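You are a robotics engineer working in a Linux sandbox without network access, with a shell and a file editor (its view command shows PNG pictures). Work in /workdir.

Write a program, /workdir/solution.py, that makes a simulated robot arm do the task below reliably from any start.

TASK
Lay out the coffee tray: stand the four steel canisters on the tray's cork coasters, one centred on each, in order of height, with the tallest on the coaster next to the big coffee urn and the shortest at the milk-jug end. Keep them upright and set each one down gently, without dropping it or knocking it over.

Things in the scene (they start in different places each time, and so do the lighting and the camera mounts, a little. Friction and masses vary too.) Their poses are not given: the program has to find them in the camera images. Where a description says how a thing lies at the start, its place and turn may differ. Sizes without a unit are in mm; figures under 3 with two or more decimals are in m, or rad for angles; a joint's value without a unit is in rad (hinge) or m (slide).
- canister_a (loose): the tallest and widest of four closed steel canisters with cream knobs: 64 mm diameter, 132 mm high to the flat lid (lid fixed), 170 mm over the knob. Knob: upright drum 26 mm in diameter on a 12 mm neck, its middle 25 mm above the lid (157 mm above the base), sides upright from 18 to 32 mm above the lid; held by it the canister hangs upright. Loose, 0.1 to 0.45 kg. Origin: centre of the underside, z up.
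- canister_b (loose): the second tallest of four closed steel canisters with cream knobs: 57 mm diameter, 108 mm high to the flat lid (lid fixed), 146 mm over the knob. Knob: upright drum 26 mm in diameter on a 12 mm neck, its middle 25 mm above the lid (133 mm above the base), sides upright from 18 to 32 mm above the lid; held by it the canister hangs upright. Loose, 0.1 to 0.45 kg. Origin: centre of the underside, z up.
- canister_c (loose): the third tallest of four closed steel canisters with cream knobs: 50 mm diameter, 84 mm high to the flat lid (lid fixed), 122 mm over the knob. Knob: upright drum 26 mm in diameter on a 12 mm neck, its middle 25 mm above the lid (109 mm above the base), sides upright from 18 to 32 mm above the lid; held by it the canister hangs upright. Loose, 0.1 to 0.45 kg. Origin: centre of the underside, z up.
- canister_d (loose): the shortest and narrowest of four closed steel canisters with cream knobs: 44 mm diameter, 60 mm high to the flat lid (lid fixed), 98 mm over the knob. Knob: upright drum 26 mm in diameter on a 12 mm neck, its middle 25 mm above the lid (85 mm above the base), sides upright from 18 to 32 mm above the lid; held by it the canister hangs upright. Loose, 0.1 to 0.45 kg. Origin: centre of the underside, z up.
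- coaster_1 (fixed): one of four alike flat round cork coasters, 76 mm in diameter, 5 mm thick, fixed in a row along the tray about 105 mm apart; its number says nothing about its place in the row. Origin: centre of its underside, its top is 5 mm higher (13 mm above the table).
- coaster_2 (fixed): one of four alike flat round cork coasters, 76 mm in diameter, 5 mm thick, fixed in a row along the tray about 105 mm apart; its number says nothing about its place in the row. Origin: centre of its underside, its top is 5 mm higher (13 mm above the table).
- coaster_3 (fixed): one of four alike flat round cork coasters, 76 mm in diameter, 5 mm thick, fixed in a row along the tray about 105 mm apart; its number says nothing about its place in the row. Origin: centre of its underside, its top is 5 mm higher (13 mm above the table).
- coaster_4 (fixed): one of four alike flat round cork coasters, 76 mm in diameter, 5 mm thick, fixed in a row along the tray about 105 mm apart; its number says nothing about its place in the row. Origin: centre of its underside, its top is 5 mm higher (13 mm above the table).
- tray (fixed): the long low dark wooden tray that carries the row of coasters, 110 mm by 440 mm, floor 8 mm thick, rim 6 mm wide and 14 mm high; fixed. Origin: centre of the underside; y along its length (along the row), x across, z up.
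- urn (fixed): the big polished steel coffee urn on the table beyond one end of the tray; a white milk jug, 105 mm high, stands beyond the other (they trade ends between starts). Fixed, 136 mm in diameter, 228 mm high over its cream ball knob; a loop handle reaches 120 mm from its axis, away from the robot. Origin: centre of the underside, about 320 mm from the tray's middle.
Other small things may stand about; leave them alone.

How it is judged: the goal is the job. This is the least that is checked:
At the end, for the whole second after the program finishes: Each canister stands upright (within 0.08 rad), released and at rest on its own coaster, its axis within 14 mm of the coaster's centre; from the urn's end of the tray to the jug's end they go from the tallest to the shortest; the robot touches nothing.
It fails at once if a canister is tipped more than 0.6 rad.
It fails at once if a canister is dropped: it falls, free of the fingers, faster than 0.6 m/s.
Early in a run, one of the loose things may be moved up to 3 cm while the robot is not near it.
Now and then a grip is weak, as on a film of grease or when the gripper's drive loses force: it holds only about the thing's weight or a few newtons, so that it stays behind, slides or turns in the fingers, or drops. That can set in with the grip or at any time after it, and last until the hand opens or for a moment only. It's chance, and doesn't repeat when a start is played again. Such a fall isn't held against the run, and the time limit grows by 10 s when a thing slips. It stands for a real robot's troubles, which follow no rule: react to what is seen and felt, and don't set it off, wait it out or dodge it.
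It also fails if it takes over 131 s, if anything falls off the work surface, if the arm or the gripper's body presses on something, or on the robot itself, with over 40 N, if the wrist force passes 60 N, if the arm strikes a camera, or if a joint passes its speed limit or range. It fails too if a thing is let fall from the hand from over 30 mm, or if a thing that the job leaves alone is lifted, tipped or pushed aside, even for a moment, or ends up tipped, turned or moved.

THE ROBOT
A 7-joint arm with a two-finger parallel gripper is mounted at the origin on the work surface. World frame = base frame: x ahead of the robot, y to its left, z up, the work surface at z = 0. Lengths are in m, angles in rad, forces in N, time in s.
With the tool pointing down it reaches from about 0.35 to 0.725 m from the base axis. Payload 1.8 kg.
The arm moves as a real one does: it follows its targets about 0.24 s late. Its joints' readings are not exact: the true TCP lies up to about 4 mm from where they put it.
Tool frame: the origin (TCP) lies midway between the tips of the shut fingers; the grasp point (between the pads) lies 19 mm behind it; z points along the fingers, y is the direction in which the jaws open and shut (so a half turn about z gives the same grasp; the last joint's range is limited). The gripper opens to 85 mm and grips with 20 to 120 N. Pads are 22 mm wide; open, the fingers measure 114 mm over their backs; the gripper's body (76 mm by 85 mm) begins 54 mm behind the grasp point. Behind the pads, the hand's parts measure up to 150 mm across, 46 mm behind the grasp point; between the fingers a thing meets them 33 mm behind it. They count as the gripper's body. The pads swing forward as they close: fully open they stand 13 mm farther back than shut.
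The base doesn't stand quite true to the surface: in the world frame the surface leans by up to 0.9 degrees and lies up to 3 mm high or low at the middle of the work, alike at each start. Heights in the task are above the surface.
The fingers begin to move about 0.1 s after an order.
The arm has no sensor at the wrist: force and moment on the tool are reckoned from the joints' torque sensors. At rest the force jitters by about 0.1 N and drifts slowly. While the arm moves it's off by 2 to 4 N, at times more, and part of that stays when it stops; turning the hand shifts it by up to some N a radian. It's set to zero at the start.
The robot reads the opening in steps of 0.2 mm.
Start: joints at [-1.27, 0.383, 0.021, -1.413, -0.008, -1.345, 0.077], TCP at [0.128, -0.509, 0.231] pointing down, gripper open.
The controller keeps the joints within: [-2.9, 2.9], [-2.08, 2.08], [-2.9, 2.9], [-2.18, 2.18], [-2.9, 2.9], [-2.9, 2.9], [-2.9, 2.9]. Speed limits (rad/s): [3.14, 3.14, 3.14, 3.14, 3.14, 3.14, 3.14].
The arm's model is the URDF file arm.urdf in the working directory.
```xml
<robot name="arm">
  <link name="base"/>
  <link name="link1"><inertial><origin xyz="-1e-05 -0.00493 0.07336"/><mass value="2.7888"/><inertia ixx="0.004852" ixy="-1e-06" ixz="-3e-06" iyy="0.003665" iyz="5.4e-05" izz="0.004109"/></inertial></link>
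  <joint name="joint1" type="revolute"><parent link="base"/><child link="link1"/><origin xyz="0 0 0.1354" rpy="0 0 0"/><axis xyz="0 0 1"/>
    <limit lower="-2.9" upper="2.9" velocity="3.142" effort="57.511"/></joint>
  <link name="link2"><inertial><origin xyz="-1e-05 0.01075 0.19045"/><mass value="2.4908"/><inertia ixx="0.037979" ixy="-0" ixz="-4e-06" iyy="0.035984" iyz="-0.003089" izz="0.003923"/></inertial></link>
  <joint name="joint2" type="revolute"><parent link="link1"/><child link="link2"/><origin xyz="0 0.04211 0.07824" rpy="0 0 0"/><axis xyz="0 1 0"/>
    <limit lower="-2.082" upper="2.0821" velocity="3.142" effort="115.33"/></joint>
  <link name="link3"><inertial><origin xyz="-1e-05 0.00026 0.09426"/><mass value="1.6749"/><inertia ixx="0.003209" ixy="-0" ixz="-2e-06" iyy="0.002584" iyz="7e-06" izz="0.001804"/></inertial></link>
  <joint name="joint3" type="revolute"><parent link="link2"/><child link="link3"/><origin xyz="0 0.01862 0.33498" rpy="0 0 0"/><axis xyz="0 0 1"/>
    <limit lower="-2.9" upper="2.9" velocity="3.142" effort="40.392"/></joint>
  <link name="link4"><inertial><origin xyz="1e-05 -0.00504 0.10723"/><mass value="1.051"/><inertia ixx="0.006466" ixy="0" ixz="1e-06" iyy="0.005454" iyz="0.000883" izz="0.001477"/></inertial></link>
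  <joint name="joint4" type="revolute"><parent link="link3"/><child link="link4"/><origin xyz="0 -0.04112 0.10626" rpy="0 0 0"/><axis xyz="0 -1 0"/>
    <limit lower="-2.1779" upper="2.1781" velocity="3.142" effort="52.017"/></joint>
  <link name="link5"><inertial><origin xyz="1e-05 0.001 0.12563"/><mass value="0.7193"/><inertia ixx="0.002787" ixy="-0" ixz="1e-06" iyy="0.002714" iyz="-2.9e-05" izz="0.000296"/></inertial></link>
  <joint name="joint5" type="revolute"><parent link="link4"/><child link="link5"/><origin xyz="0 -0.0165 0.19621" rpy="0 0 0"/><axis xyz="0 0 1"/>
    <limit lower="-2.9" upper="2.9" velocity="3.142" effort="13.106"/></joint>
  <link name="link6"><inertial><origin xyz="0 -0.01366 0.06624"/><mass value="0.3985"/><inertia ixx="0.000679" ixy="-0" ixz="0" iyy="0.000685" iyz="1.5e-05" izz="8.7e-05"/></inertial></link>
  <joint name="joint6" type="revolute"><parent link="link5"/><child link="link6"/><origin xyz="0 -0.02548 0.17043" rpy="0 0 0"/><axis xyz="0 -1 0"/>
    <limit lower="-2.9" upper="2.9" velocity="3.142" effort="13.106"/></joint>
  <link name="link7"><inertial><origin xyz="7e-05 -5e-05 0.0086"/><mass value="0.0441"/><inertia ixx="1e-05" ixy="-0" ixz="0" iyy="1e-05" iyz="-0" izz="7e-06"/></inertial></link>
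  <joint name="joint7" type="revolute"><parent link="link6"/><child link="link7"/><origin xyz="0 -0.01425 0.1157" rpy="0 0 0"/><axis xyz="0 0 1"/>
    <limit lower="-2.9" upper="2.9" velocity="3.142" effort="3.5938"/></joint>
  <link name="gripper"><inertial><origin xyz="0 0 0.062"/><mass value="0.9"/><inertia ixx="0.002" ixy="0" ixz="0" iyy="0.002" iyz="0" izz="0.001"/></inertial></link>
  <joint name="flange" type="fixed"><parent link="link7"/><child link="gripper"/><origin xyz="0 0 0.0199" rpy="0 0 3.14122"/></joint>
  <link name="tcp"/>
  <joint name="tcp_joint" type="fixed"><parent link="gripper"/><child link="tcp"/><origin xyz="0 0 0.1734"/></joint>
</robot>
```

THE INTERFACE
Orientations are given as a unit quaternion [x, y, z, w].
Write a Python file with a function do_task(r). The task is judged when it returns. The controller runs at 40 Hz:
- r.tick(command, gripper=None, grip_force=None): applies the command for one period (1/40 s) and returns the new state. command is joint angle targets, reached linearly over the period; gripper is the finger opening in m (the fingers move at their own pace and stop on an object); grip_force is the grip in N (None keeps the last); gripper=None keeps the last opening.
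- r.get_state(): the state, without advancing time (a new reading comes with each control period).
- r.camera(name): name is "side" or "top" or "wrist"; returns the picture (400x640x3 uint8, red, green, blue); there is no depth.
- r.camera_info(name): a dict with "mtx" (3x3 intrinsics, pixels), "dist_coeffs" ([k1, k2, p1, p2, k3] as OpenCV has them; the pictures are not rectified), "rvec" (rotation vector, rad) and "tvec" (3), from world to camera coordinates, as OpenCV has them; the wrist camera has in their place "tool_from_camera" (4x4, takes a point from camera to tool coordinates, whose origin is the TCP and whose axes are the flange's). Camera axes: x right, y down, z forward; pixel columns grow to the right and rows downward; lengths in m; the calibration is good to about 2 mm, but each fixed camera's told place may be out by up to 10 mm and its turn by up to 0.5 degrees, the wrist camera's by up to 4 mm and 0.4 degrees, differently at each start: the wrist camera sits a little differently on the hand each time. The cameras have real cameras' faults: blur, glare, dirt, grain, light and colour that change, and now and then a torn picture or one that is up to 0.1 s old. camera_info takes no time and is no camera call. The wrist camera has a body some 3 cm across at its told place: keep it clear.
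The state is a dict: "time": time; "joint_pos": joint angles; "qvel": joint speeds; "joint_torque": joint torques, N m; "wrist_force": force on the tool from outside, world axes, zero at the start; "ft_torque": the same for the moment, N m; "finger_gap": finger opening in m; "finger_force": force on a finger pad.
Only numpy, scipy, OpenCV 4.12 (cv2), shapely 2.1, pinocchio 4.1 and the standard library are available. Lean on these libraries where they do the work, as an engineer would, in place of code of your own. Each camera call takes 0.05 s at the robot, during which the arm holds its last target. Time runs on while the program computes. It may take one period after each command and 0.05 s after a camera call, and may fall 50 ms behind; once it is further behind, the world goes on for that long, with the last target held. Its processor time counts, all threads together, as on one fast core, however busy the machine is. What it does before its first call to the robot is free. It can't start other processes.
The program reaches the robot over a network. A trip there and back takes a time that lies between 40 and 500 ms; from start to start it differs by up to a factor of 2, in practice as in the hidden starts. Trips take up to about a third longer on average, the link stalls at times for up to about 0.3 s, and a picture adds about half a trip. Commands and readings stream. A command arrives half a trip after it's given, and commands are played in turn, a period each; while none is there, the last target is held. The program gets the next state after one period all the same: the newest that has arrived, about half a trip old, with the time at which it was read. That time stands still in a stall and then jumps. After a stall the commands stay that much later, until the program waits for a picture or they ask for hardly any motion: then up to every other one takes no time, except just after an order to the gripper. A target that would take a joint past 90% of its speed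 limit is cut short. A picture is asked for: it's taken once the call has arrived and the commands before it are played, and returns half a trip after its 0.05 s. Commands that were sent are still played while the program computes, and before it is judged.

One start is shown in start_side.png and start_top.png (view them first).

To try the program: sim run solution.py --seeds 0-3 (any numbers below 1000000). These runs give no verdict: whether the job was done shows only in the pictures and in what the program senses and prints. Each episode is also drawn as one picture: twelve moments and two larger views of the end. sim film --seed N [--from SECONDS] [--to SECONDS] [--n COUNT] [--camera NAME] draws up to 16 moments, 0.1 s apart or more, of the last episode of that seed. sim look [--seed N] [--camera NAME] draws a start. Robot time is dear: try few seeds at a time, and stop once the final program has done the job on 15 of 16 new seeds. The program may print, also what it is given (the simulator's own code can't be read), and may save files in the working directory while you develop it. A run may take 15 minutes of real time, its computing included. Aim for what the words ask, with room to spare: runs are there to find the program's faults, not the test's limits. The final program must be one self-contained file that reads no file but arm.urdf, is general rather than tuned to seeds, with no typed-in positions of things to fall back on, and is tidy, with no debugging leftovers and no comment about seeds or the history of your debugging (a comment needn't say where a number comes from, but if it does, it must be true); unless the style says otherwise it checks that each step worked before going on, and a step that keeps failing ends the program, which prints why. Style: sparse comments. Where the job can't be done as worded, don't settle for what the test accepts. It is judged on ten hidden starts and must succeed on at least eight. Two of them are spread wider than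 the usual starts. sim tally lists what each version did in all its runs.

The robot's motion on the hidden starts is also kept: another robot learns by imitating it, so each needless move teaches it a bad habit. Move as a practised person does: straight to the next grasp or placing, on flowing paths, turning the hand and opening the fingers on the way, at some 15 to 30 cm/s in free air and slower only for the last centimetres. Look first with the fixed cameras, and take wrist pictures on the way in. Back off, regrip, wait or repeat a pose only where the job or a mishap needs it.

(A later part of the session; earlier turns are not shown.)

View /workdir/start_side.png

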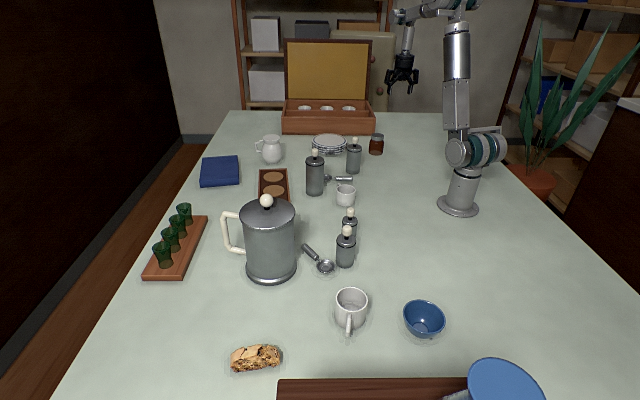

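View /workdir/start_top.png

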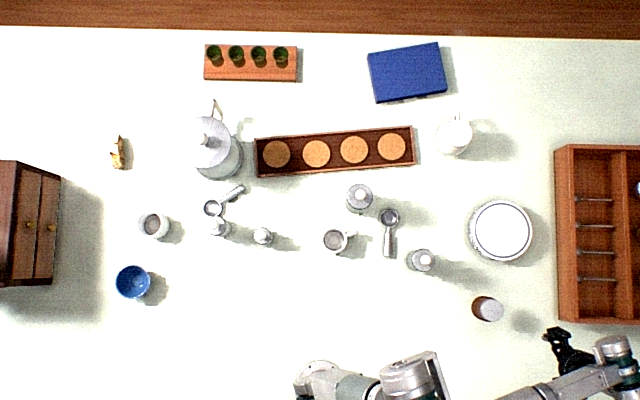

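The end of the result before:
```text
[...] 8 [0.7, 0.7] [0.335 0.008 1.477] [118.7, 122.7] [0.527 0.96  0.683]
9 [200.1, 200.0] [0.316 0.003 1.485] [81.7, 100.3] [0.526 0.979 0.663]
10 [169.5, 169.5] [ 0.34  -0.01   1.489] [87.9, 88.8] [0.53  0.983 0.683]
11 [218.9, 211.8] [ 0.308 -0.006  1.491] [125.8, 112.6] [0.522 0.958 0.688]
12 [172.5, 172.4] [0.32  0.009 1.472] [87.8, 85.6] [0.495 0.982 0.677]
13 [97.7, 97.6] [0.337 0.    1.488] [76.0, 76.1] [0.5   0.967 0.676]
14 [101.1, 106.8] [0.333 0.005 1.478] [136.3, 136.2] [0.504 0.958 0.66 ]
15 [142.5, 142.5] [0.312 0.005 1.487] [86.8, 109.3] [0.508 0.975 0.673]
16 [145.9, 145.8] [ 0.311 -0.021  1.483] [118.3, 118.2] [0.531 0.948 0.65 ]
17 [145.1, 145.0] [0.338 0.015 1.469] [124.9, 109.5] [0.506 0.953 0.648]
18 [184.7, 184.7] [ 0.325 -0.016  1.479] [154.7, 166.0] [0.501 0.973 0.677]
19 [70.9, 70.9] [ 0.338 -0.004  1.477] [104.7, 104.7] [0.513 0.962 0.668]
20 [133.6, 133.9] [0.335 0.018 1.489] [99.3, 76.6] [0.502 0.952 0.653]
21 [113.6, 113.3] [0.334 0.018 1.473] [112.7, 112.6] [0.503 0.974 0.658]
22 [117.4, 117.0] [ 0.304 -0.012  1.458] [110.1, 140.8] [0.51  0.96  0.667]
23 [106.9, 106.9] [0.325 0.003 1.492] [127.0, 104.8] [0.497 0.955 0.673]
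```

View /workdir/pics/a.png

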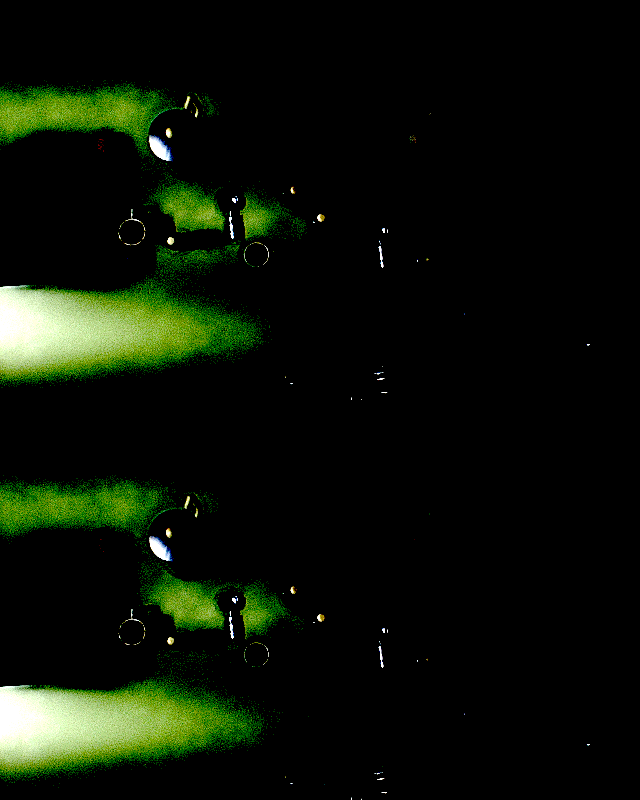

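```bash
cd /workdir; python - <<'E'
import pickle,cv2,numpy as np
L=lambda i:pickle.load(open(f'data/s{i}.pkl','rb'))
z=lambda im,x,y,w,h,k:cv2.resize(im[y:y+h,x:x+w,::-1],None,fx=k,fy=k,interpolation=cv2.INTER_CUBIC)
cv2.imwrite('pics/a.png',np.vstack([np.hstack([z(L(19)['side'][0],190,130,180,180,4),z(L(23)['side'][0],230,100,180,180,4)*1]),z(L(17)['top'][0],130,90,360,190,4)]))
E
```

View /workdir/pics/a.png

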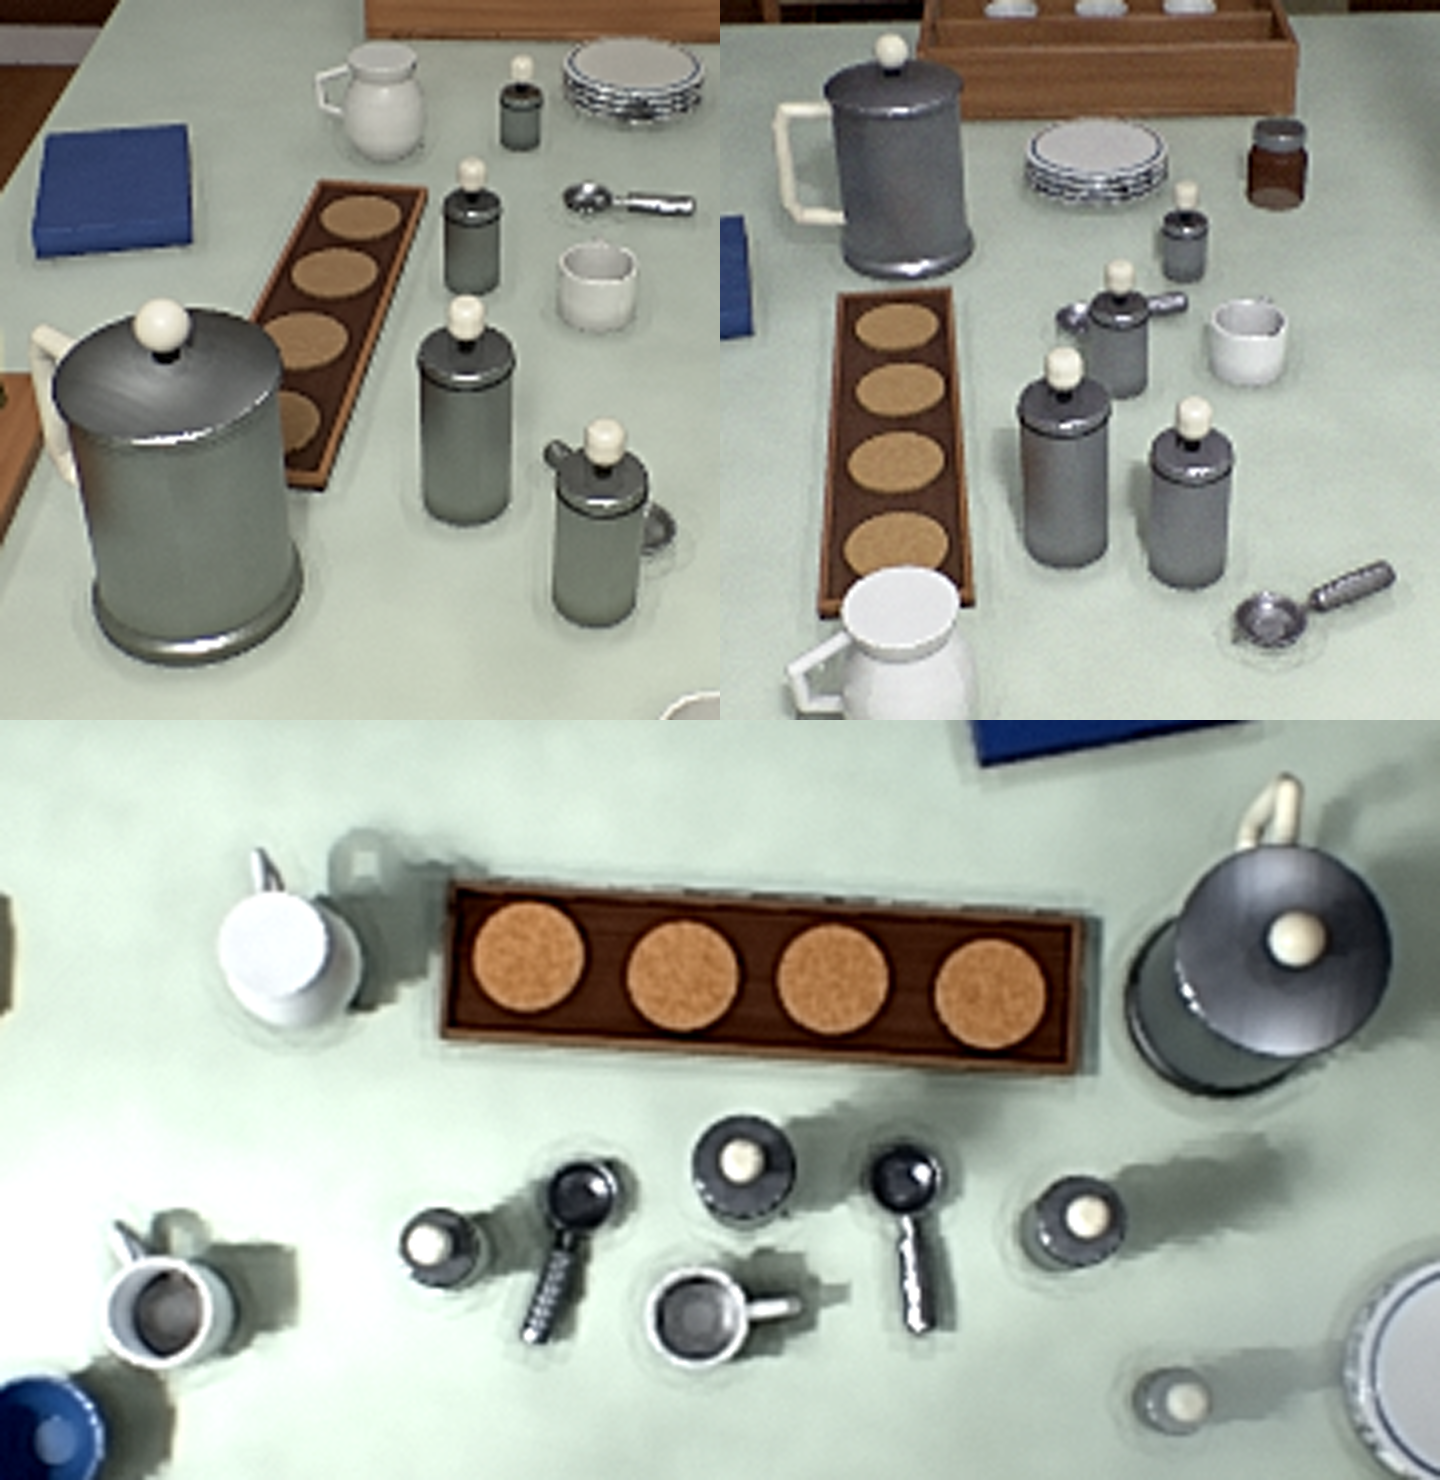

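```bash
cd /workdir; cat > vis.py <<'E'
import itertools
import cv2
import numpy as np
from scipy import ndimage
from scipy.optimize import least_squares

SIZES = {"a": (0.032, 0.132), "b": (0.0285, 0.108), "c": (0.025, 0.084), "d": (0.022, 0.060)}
KNOB_R, KNOB_MID, KNOB_TOP = 0.013, 0.025, 0.038
COASTER_R, COASTER_Z, PITCH = 0.038, 0.013, 0.105
URN_R, URN_H, URN_OUT = 0.066, 0.185, 0.32
UP = np.array([0, 0, 1], np.float32)


def unit(v):
    return v / (np.linalg.norm(v, axis=-1, keepdims=True) + 1e-9)


class View:
    """A rectified picture with its pose, as a field of edge directions."""

    def __init__(self, picture, info, pose, blur):
        self.K, self.R, self.eye = info["mtx"], pose[:3, :3], pose[:3, 3]
        rgb = cv2.undistort(np.float32(picture), self.K, info["dist_coeffs"])
        self.rgb = rgb
        grey = cv2.GaussianBlur(rgb @ np.float32([0.6, 0.3, 0.1]), (0, 0), blur)
        self.grey = grey
        self.grad = np.dstack([cv2.Scharr(grey, -1, 1, 0), cv2.Scharr(grey, -1, 0, 1)]) / 32
        size = np.hypot(self.grad[..., 0], self.grad[..., 1])
        floor = 0.3 + 2 * np.median(size[::4, ::4]) + cv2.blur(size, (9, 9))
        self.edges = self.grad / np.hypot(size, floor)[..., None]

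    def project(self, points):
        p = (points - np.float32(self.eye)) @ np.float32(self.R @ self.K.T)
        return p[..., :2] / np.maximum(p[..., 2:], 1e-3)

    def trace(self, outline):
        points, along = outline
        px = self.project(points)
        d = (self.project(points + 0.05 * along) - px) * 20
        return px, np.stack([d[..., 1], -d[..., 0]], -1)

    def match(self, outline):
        px, normal = self.trace(outline)
        length = np.hypot(normal[..., 0], normal[..., 1])
        e = cv2.remap(self.edges, np.float32(px), None, cv2.INTER_LINEAR)
        agree = (e[..., 0] * normal[..., 0] + e[..., 1] * normal[..., 1]) / (length + 1e-9)
        return (agree * np.abs(agree) * length).sum(-1) / (length.sum(-1) + 1e-9)


def arc(centre, radius, angles, step):
    c, s = np.cos(angles), np.sin(angles)
    out = np.stack([c, s, 0 * c], -1)
    return centre[:, None] + radius * out, np.stack([-s, c, 0 * c], -1) * (radius * step)[..., None]


def disc_outline(centre, radius, n=24):
    points, along = arc(centre, radius, np.float32(np.arange(n) * 2 * np.pi / n)[None], np.float32([[2 * np.pi / n]]))
    return points, along + 0 * points


def body_outline(base, radius, height, eye, n=10):
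    to_eye = np.float32(eye) - base
    facing = np.arctan2(to_eye[:, 1:2], to_eye[:, :1])
    half = np.arccos(np.minimum(1, radius / (np.hypot(to_eye[:, :1], to_eye[:, 1:2]) + 1e-9)))
    u = np.float32((np.arange(n) + 0.5) / n * 2 - 1)
    parts = [arc(base, radius, facing + half * u, 2 * half / n),
             arc(base + height * UP, radius, facing + np.pi + (np.pi - half) * u, 2 * (np.pi - half) / n)]
    for side in (1, -1):
        foot = arc(base, radius, facing + side * half, half)[0]
        points = foot + (u[::2, None] + 1 + 1 / n) / 2 * height * UP
        parts.append((points, (half[..., None] > 0) * UP * (side * height * 2 / n) + 0 * points))
    points, along = (np.concatenate(p, 1) for p in zip(*parts))
    return points, -along


def knob_outline(base, radius, height, eye, n=14):
    centre = base + (height + KNOB_MID) * UP
    ray = unit(np.float32(eye) - centre)[:, None]
    e1 = unit(np.cross(UP, ray))
    e2 = np.cross(ray, e1)
    a = np.float32((np.arange(n) + 0.25) * 2 * np.pi / n)[:, None]
    normal = np.cos(a) * e1 + np.sin(a) * e2
    points = centre[:, None] + 0.007 * (unit(normal * (1 - UP)) + np.sign(normal) * UP) + 0.006 * normal
    on_lid = points - base[:, None] - ray * (points[..., 2:] - base[:, None, 2:] - height) / ray[..., 2:]
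    over_lid = np.hypot(on_lid[..., :1], on_lid[..., 1:2]) < radius
    return points, (np.cos(a) * e2 - np.sin(a) * e1) * np.float32(KNOB_R * 2 * np.pi / n) * over_lid


def fixed_pose(info):
    T = np.eye(4)
    T[:3, :3], T[:3, 3] = cv2.Rodrigues(info["rvec"])[0], info["tvec"]
    return np.linalg.inv(T)
E
cat > t1.py <<'E'
from vis import *
import pickle,time,sys
xs=np.arange(.25,.72,.004);ys=np.arange(-.5,.5,.004)
G=np.float32(np.stack(np.meshgrid(xs,ys,[0],indexing='ij'),-1).reshape(-1,3))
for grp in range(2):
 rows=[]
 for i in [0,1,3,8,9,11,14,21][4*grp:4*grp+4]:
  d=pickle.load(open(f'data/s{i}.pkl','rb'));row=[]
  for c in('top','side'):
    t=time.process_time()
    v=View(np.mean(d[c],0),d[c+'_info'],fixed_pose(d[c+'_info']),.8)
    B=np.array([v.match(body_outline(G,*s,v.eye)) for s in SIZES.values()]).reshape(4,len(xs),-1)
    K=np.array([v.match(knob_outline(G,*s,v.eye)) for s in SIZES.values()]).reshape(4,len(xs),-1)
    S=(B+K*(.8 if c=='top' else .4));M=S.max(0)
    print(i,c,round(time.process_time()-t,2))
    pk=np.argwhere(M==ndimage.maximum_filter(M,15));pk=sorted(pk,key=lambda p:-M[tuple(p)])[:7]
    im=np.uint8(v.rgb)[:,:,::-1].copy();im=cv2.resize(im,None,fx=2,fy=2)
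    for n,(a,b) in enumerate(pk):
        k=S[:,a,b].argmax();print('  ','abcd'[k],round(xs[a],3),round(ys[b],3),'%.2f %.2f %.2f'%(M[a,b],B[k,a,b],K[k,a,b]),S[:,max(a-4,0):a+5,max(b-8,0):b+9].max((1,2)).round(2))
        for f in(body_outline,knob_outline):
            px,nm=v.trace(f(np.float32([[xs[a],ys[b],0]]),*SIZES['abcd'[k]],v.eye))
            for p in px[0]:cv2.circle(im,tuple(int(round(x*2+.5)) for x in p),1,(0,0,255) if n<4 else (255,0,0),-1)
    row.append(im[200:620,200:1000])
  rows.append(np.hstack(row))
 cv2.imwrite(f'pics/a{grp}.png',np.vstack(rows))
E
OMP_NUM_THREADS=1 python t1.py
```

```text
0 top 0.69
   c 0.458 -0.04 0.89 0.41 0.60 [0.41 0.75 0.89 0.59]
   c 0.454 -0.168 0.77 0.31 0.58 [0.62 0.59 0.77 0.55]
   c 0.498 0.2 0.71 0.41 0.37 [0.69 0.69 0.71 0.52]
   c 0.386 0.048 0.71 0.61 0.13 [0.44 0.59 0.71 0.48]
   c 0.398 0.148 0.67 0.54 0.16 [0.41 0.61 0.67 0.58]
   b 0.698 0.256 0.65 0.10 0.68 [0.56 0.65 0.54 0.53]
   a 0.266 0.408 0.54 0.21 0.42 [0.54 0.47 0.33 0.32]
0 side 0.64
   c 0.45 -0.032 0.90 0.62 0.70 [0.49 0.48 0.9  0.58]
   b 0.29 -0.328 0.74 0.49 0.64 [0.35 0.74 0.49 0.57]
   c 0.282 -0.384 0.73 0.45 0.68 [0.62 0.56 0.73 0.58]
   d 0.446 -0.072 0.70 0.39 0.77 [0.4  0.49 0.75 0.7 ]
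   b 0.482 0.204 0.66 0.46 0.51 [0.48 0.66 0.49 0.26]
   a 0.454 0.38 0.65 0.41 0.62 [0.65 0.45 0.36 0.27]
   d 0.57 -0.16 0.62 0.33 0.74 [0.15 0.37 0.47 0.62]
1 top 0.63
   b 0.358 -0.376 0.86 0.54 0.40 [0.59 0.86 0.66 0.48]
   a 0.47 0.048 0.79 0.44 0.43 [0.79 0.62 0.48 0.45]
   c 0.518 -0.036 0.77 0.49 0.35 [0.38 0.58 0.77 0.53]
   d 0.462 0.336 0.66 0.21 0.57 [0.44 0.54 0.61 0.66]
   c 0.362 -0.036 0.63 0.48 0.19 [0.35 0.42 0.63 0.41]
   b 0.414 0.192 0.63 0.40 0.30 [0.49 0.63 0.59 0.47]
   b 0.318 -0.084 0.55 0.29 0.32 [0.44 0.55 0.42 0.39]
1 side 0.61
   b 0.366 -0.392 0.80 0.57 0.59 [0.36 0.8  0.62 0.37]
   d 0.53 -0.088 0.73 0.51 0.55 [0.32 0.3  0.37 0.73]
   c 0.682 -0.232 0.71 0.40 0.77 [0.13 0.13 0.71 0.29]
   d 0.698 -0.04 0.68 0.42 0.67 [0.19 0.23 0.36 0.68]
   d 0.646 -0.052 0.67 0.41 0.65 [0.32 0.35 0.27 0.67]
   d 0.686 -0.288 0.66 0.35 0.76 [0.07 0.1  0.22 0.66]
   c 0.358 -0.452 0.64 0.37 0.66 [0.39 0.42 0.64 0.28]
3 top 0.61
   b 0.346 -0.256 1.01 0.52 0.62 [0.77 1.01 0.58 0.4 ]
   a 0.398 0.156 0.89 0.47 0.52 [0.89 0.74 0.56 0.56]
   c 0.498 -0.124 0.83 0.42 0.51 [0.53 0.81 0.83 0.63]
   c 0.45 -0.04 0.71 0.63 0.11 [0.33 0.44 0.71 0.47]
   c 0.318 0.284 0.71 0.55 0.20 [0.5  0.58 0.71 0.6 ]
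   b 0.65 0.212 0.63 0.13 0.62 [0.63 0.63 0.54 0.43]
   a 0.406 0.376 0.57 0.41 0.20 [0.57 0.42 0.4  0.36]
3 side 0.62
   b 0.342 -0.264 1.05 0.73 0.80 [0.41 1.05 0.73 0.38]
   a 0.394 0.156 0.99 0.73 0.64 [0.99 0.56 0.39 0.34]
   c 0.498 -0.124 0.92 0.66 0.66 [0.29 0.38 0.92 0.69]
   d 0.546 0.304 0.87 0.62 0.64 [0.25 0.3  0.48 0.87]
   d 0.498 -0.176 0.77 0.45 0.79 [0.21 0.23 0.48 0.77]
   c 0.334 -0.324 0.72 0.38 0.85 [0.34 0.49 0.72 0.39]
   d 0.598 -0.232 0.68 0.38 0.73 [0.2  0.35 0.54 0.68]
8 top 0.65
   d 0.598 0.392 0.41 -0.01 0.53 [0.34 0.33 0.3  0.41]
   c 0.346 0.144 0.33 0.33 -0.00 [0.17 0.15 0.33 0.22]
   c 0.486 0.208 0.27 0.17 0.13 [0.15 0.14 0.27 0.22]
   c 0.374 0.352 0.25 0.02 0.29 [0.22 0.2  0.25 0.22]
   d 0.446 -0.024 0.25 -0.01 0.32 [0.2  0.23 0.21 0.25]
   b 0.398 0.488 0.22 0.22 0.01 [0.16 0.22 0.15 0.18]
   d 0.442 0.212 0.22 0.11 0.13 [0.11 0.17 0.2  0.22]
8 side 0.64
   c 0.434 -0.036 0.90 0.63 0.66 [0.23 0.36 0.9  0.75]
   b 0.334 -0.316 0.83 0.56 0.66 [0.33 0.83 0.59 0.4 ]
   a 0.498 0.032 0.75 0.47 0.69 [0.75 0.48 0.33 0.24]
   d 0.626 -0.112 0.73 0.46 0.69 [0.21 0.41 0.38 0.73]
   d 0.31 -0.424 0.70 0.37 0.83 [0.24 0.17 0.4  0.7 ]
   d 0.43 -0.08 0.69 0.38 0.79 [0.18 0.17 0.62 0.69]
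   d 0.686 -0.104 0.69 0.42 0.67 [0.22 0.21 0.35 0.69]
9 top 0.67
   a 0.538 -0.016 0.94 0.40 0.67 [0.94 0.81 0.65 0.49]
   b 0.462 -0.224 0.87 0.42 0.55 [0.78 0.87 0.58 0.48]
   c 0.422 0.144 0.81 0.55 0.33 [0.47 0.54 0.81 0.59]
   c 0.438 -0.048 0.81 0.66 0.19 [0.39 0.43 0.81 0.48]
   b 0.486 0.128 0.60 0.26 0.44 [0.51 0.6  0.47 0.35]
   b 0.47 -0.136 0.53 0.33 0.24 [0.27 0.53 0.47 0.47]
   b 0.27 -0.38 0.49 0.50 -0.01 [0.42 0.49 0.38 0.43]
9 side 0.65
   b 0.462 -0.188 0.79 0.51 0.69 [0.36 0.79 0.62 0.23]
   c 0.278 -0.352 0.73 0.52 0.51 [0.39 0.45 0.73 0.55]
   c 0.462 -0.24 0.71 0.40 0.78 [0.18 0.48 0.71 0.41]
   c 0.478 0.148 0.70 0.46 0.61 [0.18 0.36 0.7  0.57]
   d 0.462 -0.292 0.69 0.38 0.78 [0.26 0.26 0.38 0.69]
   d 0.362 0.296 0.67 0.45 0.57 [0.21 0.3  0.43 0.67]
   d 0.662 -0.308 0.67 0.37 0.74 [0.14 0.11 0.27 0.67]
11 top 0.63
   b 0.418 -0.192 0.79 0.38 0.52 [0.75 0.79 0.7  0.4 ]
   d 0.414 -0.052 0.75 0.42 0.41 [0.34 0.46 0.65 0.75]
   d 0.318 -0.212 0.68 0.40 0.35 [0.49 0.58 0.67 0.68]
   c 0.482 0.048 0.62 0.53 0.11 [0.45 0.48 0.62 0.56]
   c 0.338 0.196 0.59 0.41 0.22 [0.44 0.57 0.59 0.55]
   b 0.382 0.42 0.57 0.41 0.20 [0.42 0.57 0.33 0.32]
   a 0.59 0.124 0.50 0.29 0.26 [0.5  0.4  0.33 0.29]
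11 side 0.68
   d 0.438 -0.06 0.89 0.63 0.66 [0.39 0.33 0.54 0.89]
   a 0.374 0.256 0.79 0.57 0.53 [0.79 0.45 0.29 0.27]
   c 0.51 0.348 0.71 0.48 0.57 [0.32 0.4  0.71 0.48]
   c 0.442 -0.252 0.69 0.40 0.73 [0.28 0.49 0.69 0.4 ]
   c 0.59 0.104 0.65 0.48 0.45 [0.46 0.47 0.65 0.59]
   d 0.442 -0.3 0.65 0.35 0.74 [0.27 0.27 0.43 0.65]
   b 0.442 -0.2 0.65 0.35 0.73 [0.51 0.65 0.41 0.33]
14 top 0.62
   b 0.502 -0.048 0.91 0.43 0.59 [0.71 0.91 0.72 0.51]
   d 0.526 -0.18 0.82 0.48 0.42 [0.3  0.4  0.65 0.82]
   c 0.426 0.136 0.79 0.53 0.32 [0.47 0.67 0.79 0.59]
   c 0.406 -0.06 0.73 0.62 0.14 [0.33 0.34 0.73 0.45]
   b 0.678 -0.32 0.58 0.01 0.71 [0.5  0.58 0.49 0.47]
   b 0.382 0.188 0.57 0.22 0.43 [0.54 0.57 0.53 0.33]
   d 0.382 -0.204 0.52 0.27 0.30 [0.47 0.51 0.49 0.52]
14 side 0.61
   b 0.278 -0.364 0.72 0.47 0.63 [0.26 0.72 0.45 0.55]
   c 0.27 -0.424 0.72 0.44 0.70 [0.43 0.49 0.72 0.58]
   b 0.51 -0.06 0.69 0.40 0.73 [0.4  0.69 0.5  0.43]
   a 0.458 0.276 0.69 0.45 0.60 [0.69 0.55 0.34 0.38]
   d 0.666 -0.1 0.61 0.37 0.60 [0.21 0.25 0.3  0.61]
   d 0.602 -0.108 0.60 0.36 0.58 [0.23 0.24 0.24 0.6 ]
   a 0.718 -0.46 0.59 0.31 0.70 [0.59 0.18 0.56 0.29]
21 top 0.62
   c 0.538 0.016 0.96 0.51 0.56 [0.45 0.72 0.96 0.69]
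   a 0.422 -0.22 0.93 0.43 0.62 [0.93 0.56 0.53 0.5 ]
   c 0.418 0.16 0.89 0.54 0.43 [0.46 0.72 0.89 0.63]
   b 0.466 -0.3 0.83 0.39 0.55 [0.8  0.83 0.71 0.44]
   a 0.714 0.244 0.66 0.10 0.69 [0.66 0.49 0.14 0.09]
   a 0.262 0.464 0.65 0.15 0.63 [0.65 0.63 0.42 0.36]
   d 0.49 0.236 0.65 0.38 0.34 [0.32 0.44 0.61 0.65]
21 side 0.62
   c 0.518 0.02 1.01 0.76 0.62 [0.21 0.37 1.01 0.68]
   d 0.474 0.232 0.94 0.70 0.61 [0.29 0.23 0.42 0.94]
   d 0.518 -0.024 0.76 0.45 0.79 [0.23 0.22 0.73 0.76]
   b 0.45 -0.288 0.76 0.49 0.68 [0.29 0.76 0.52 0.44]
   c 0.454 -0.344 0.72 0.43 0.74 [0.21 0.31 0.72 0.39]
   a 0.41 -0.212 0.67 0.43 0.61 [0.67 0.48 0.28 0.27]
   d 0.454 -0.4 0.65 0.37 0.70 [0.22 0.17 0.31 0.65]
```

View /workdir/pics/a0.png

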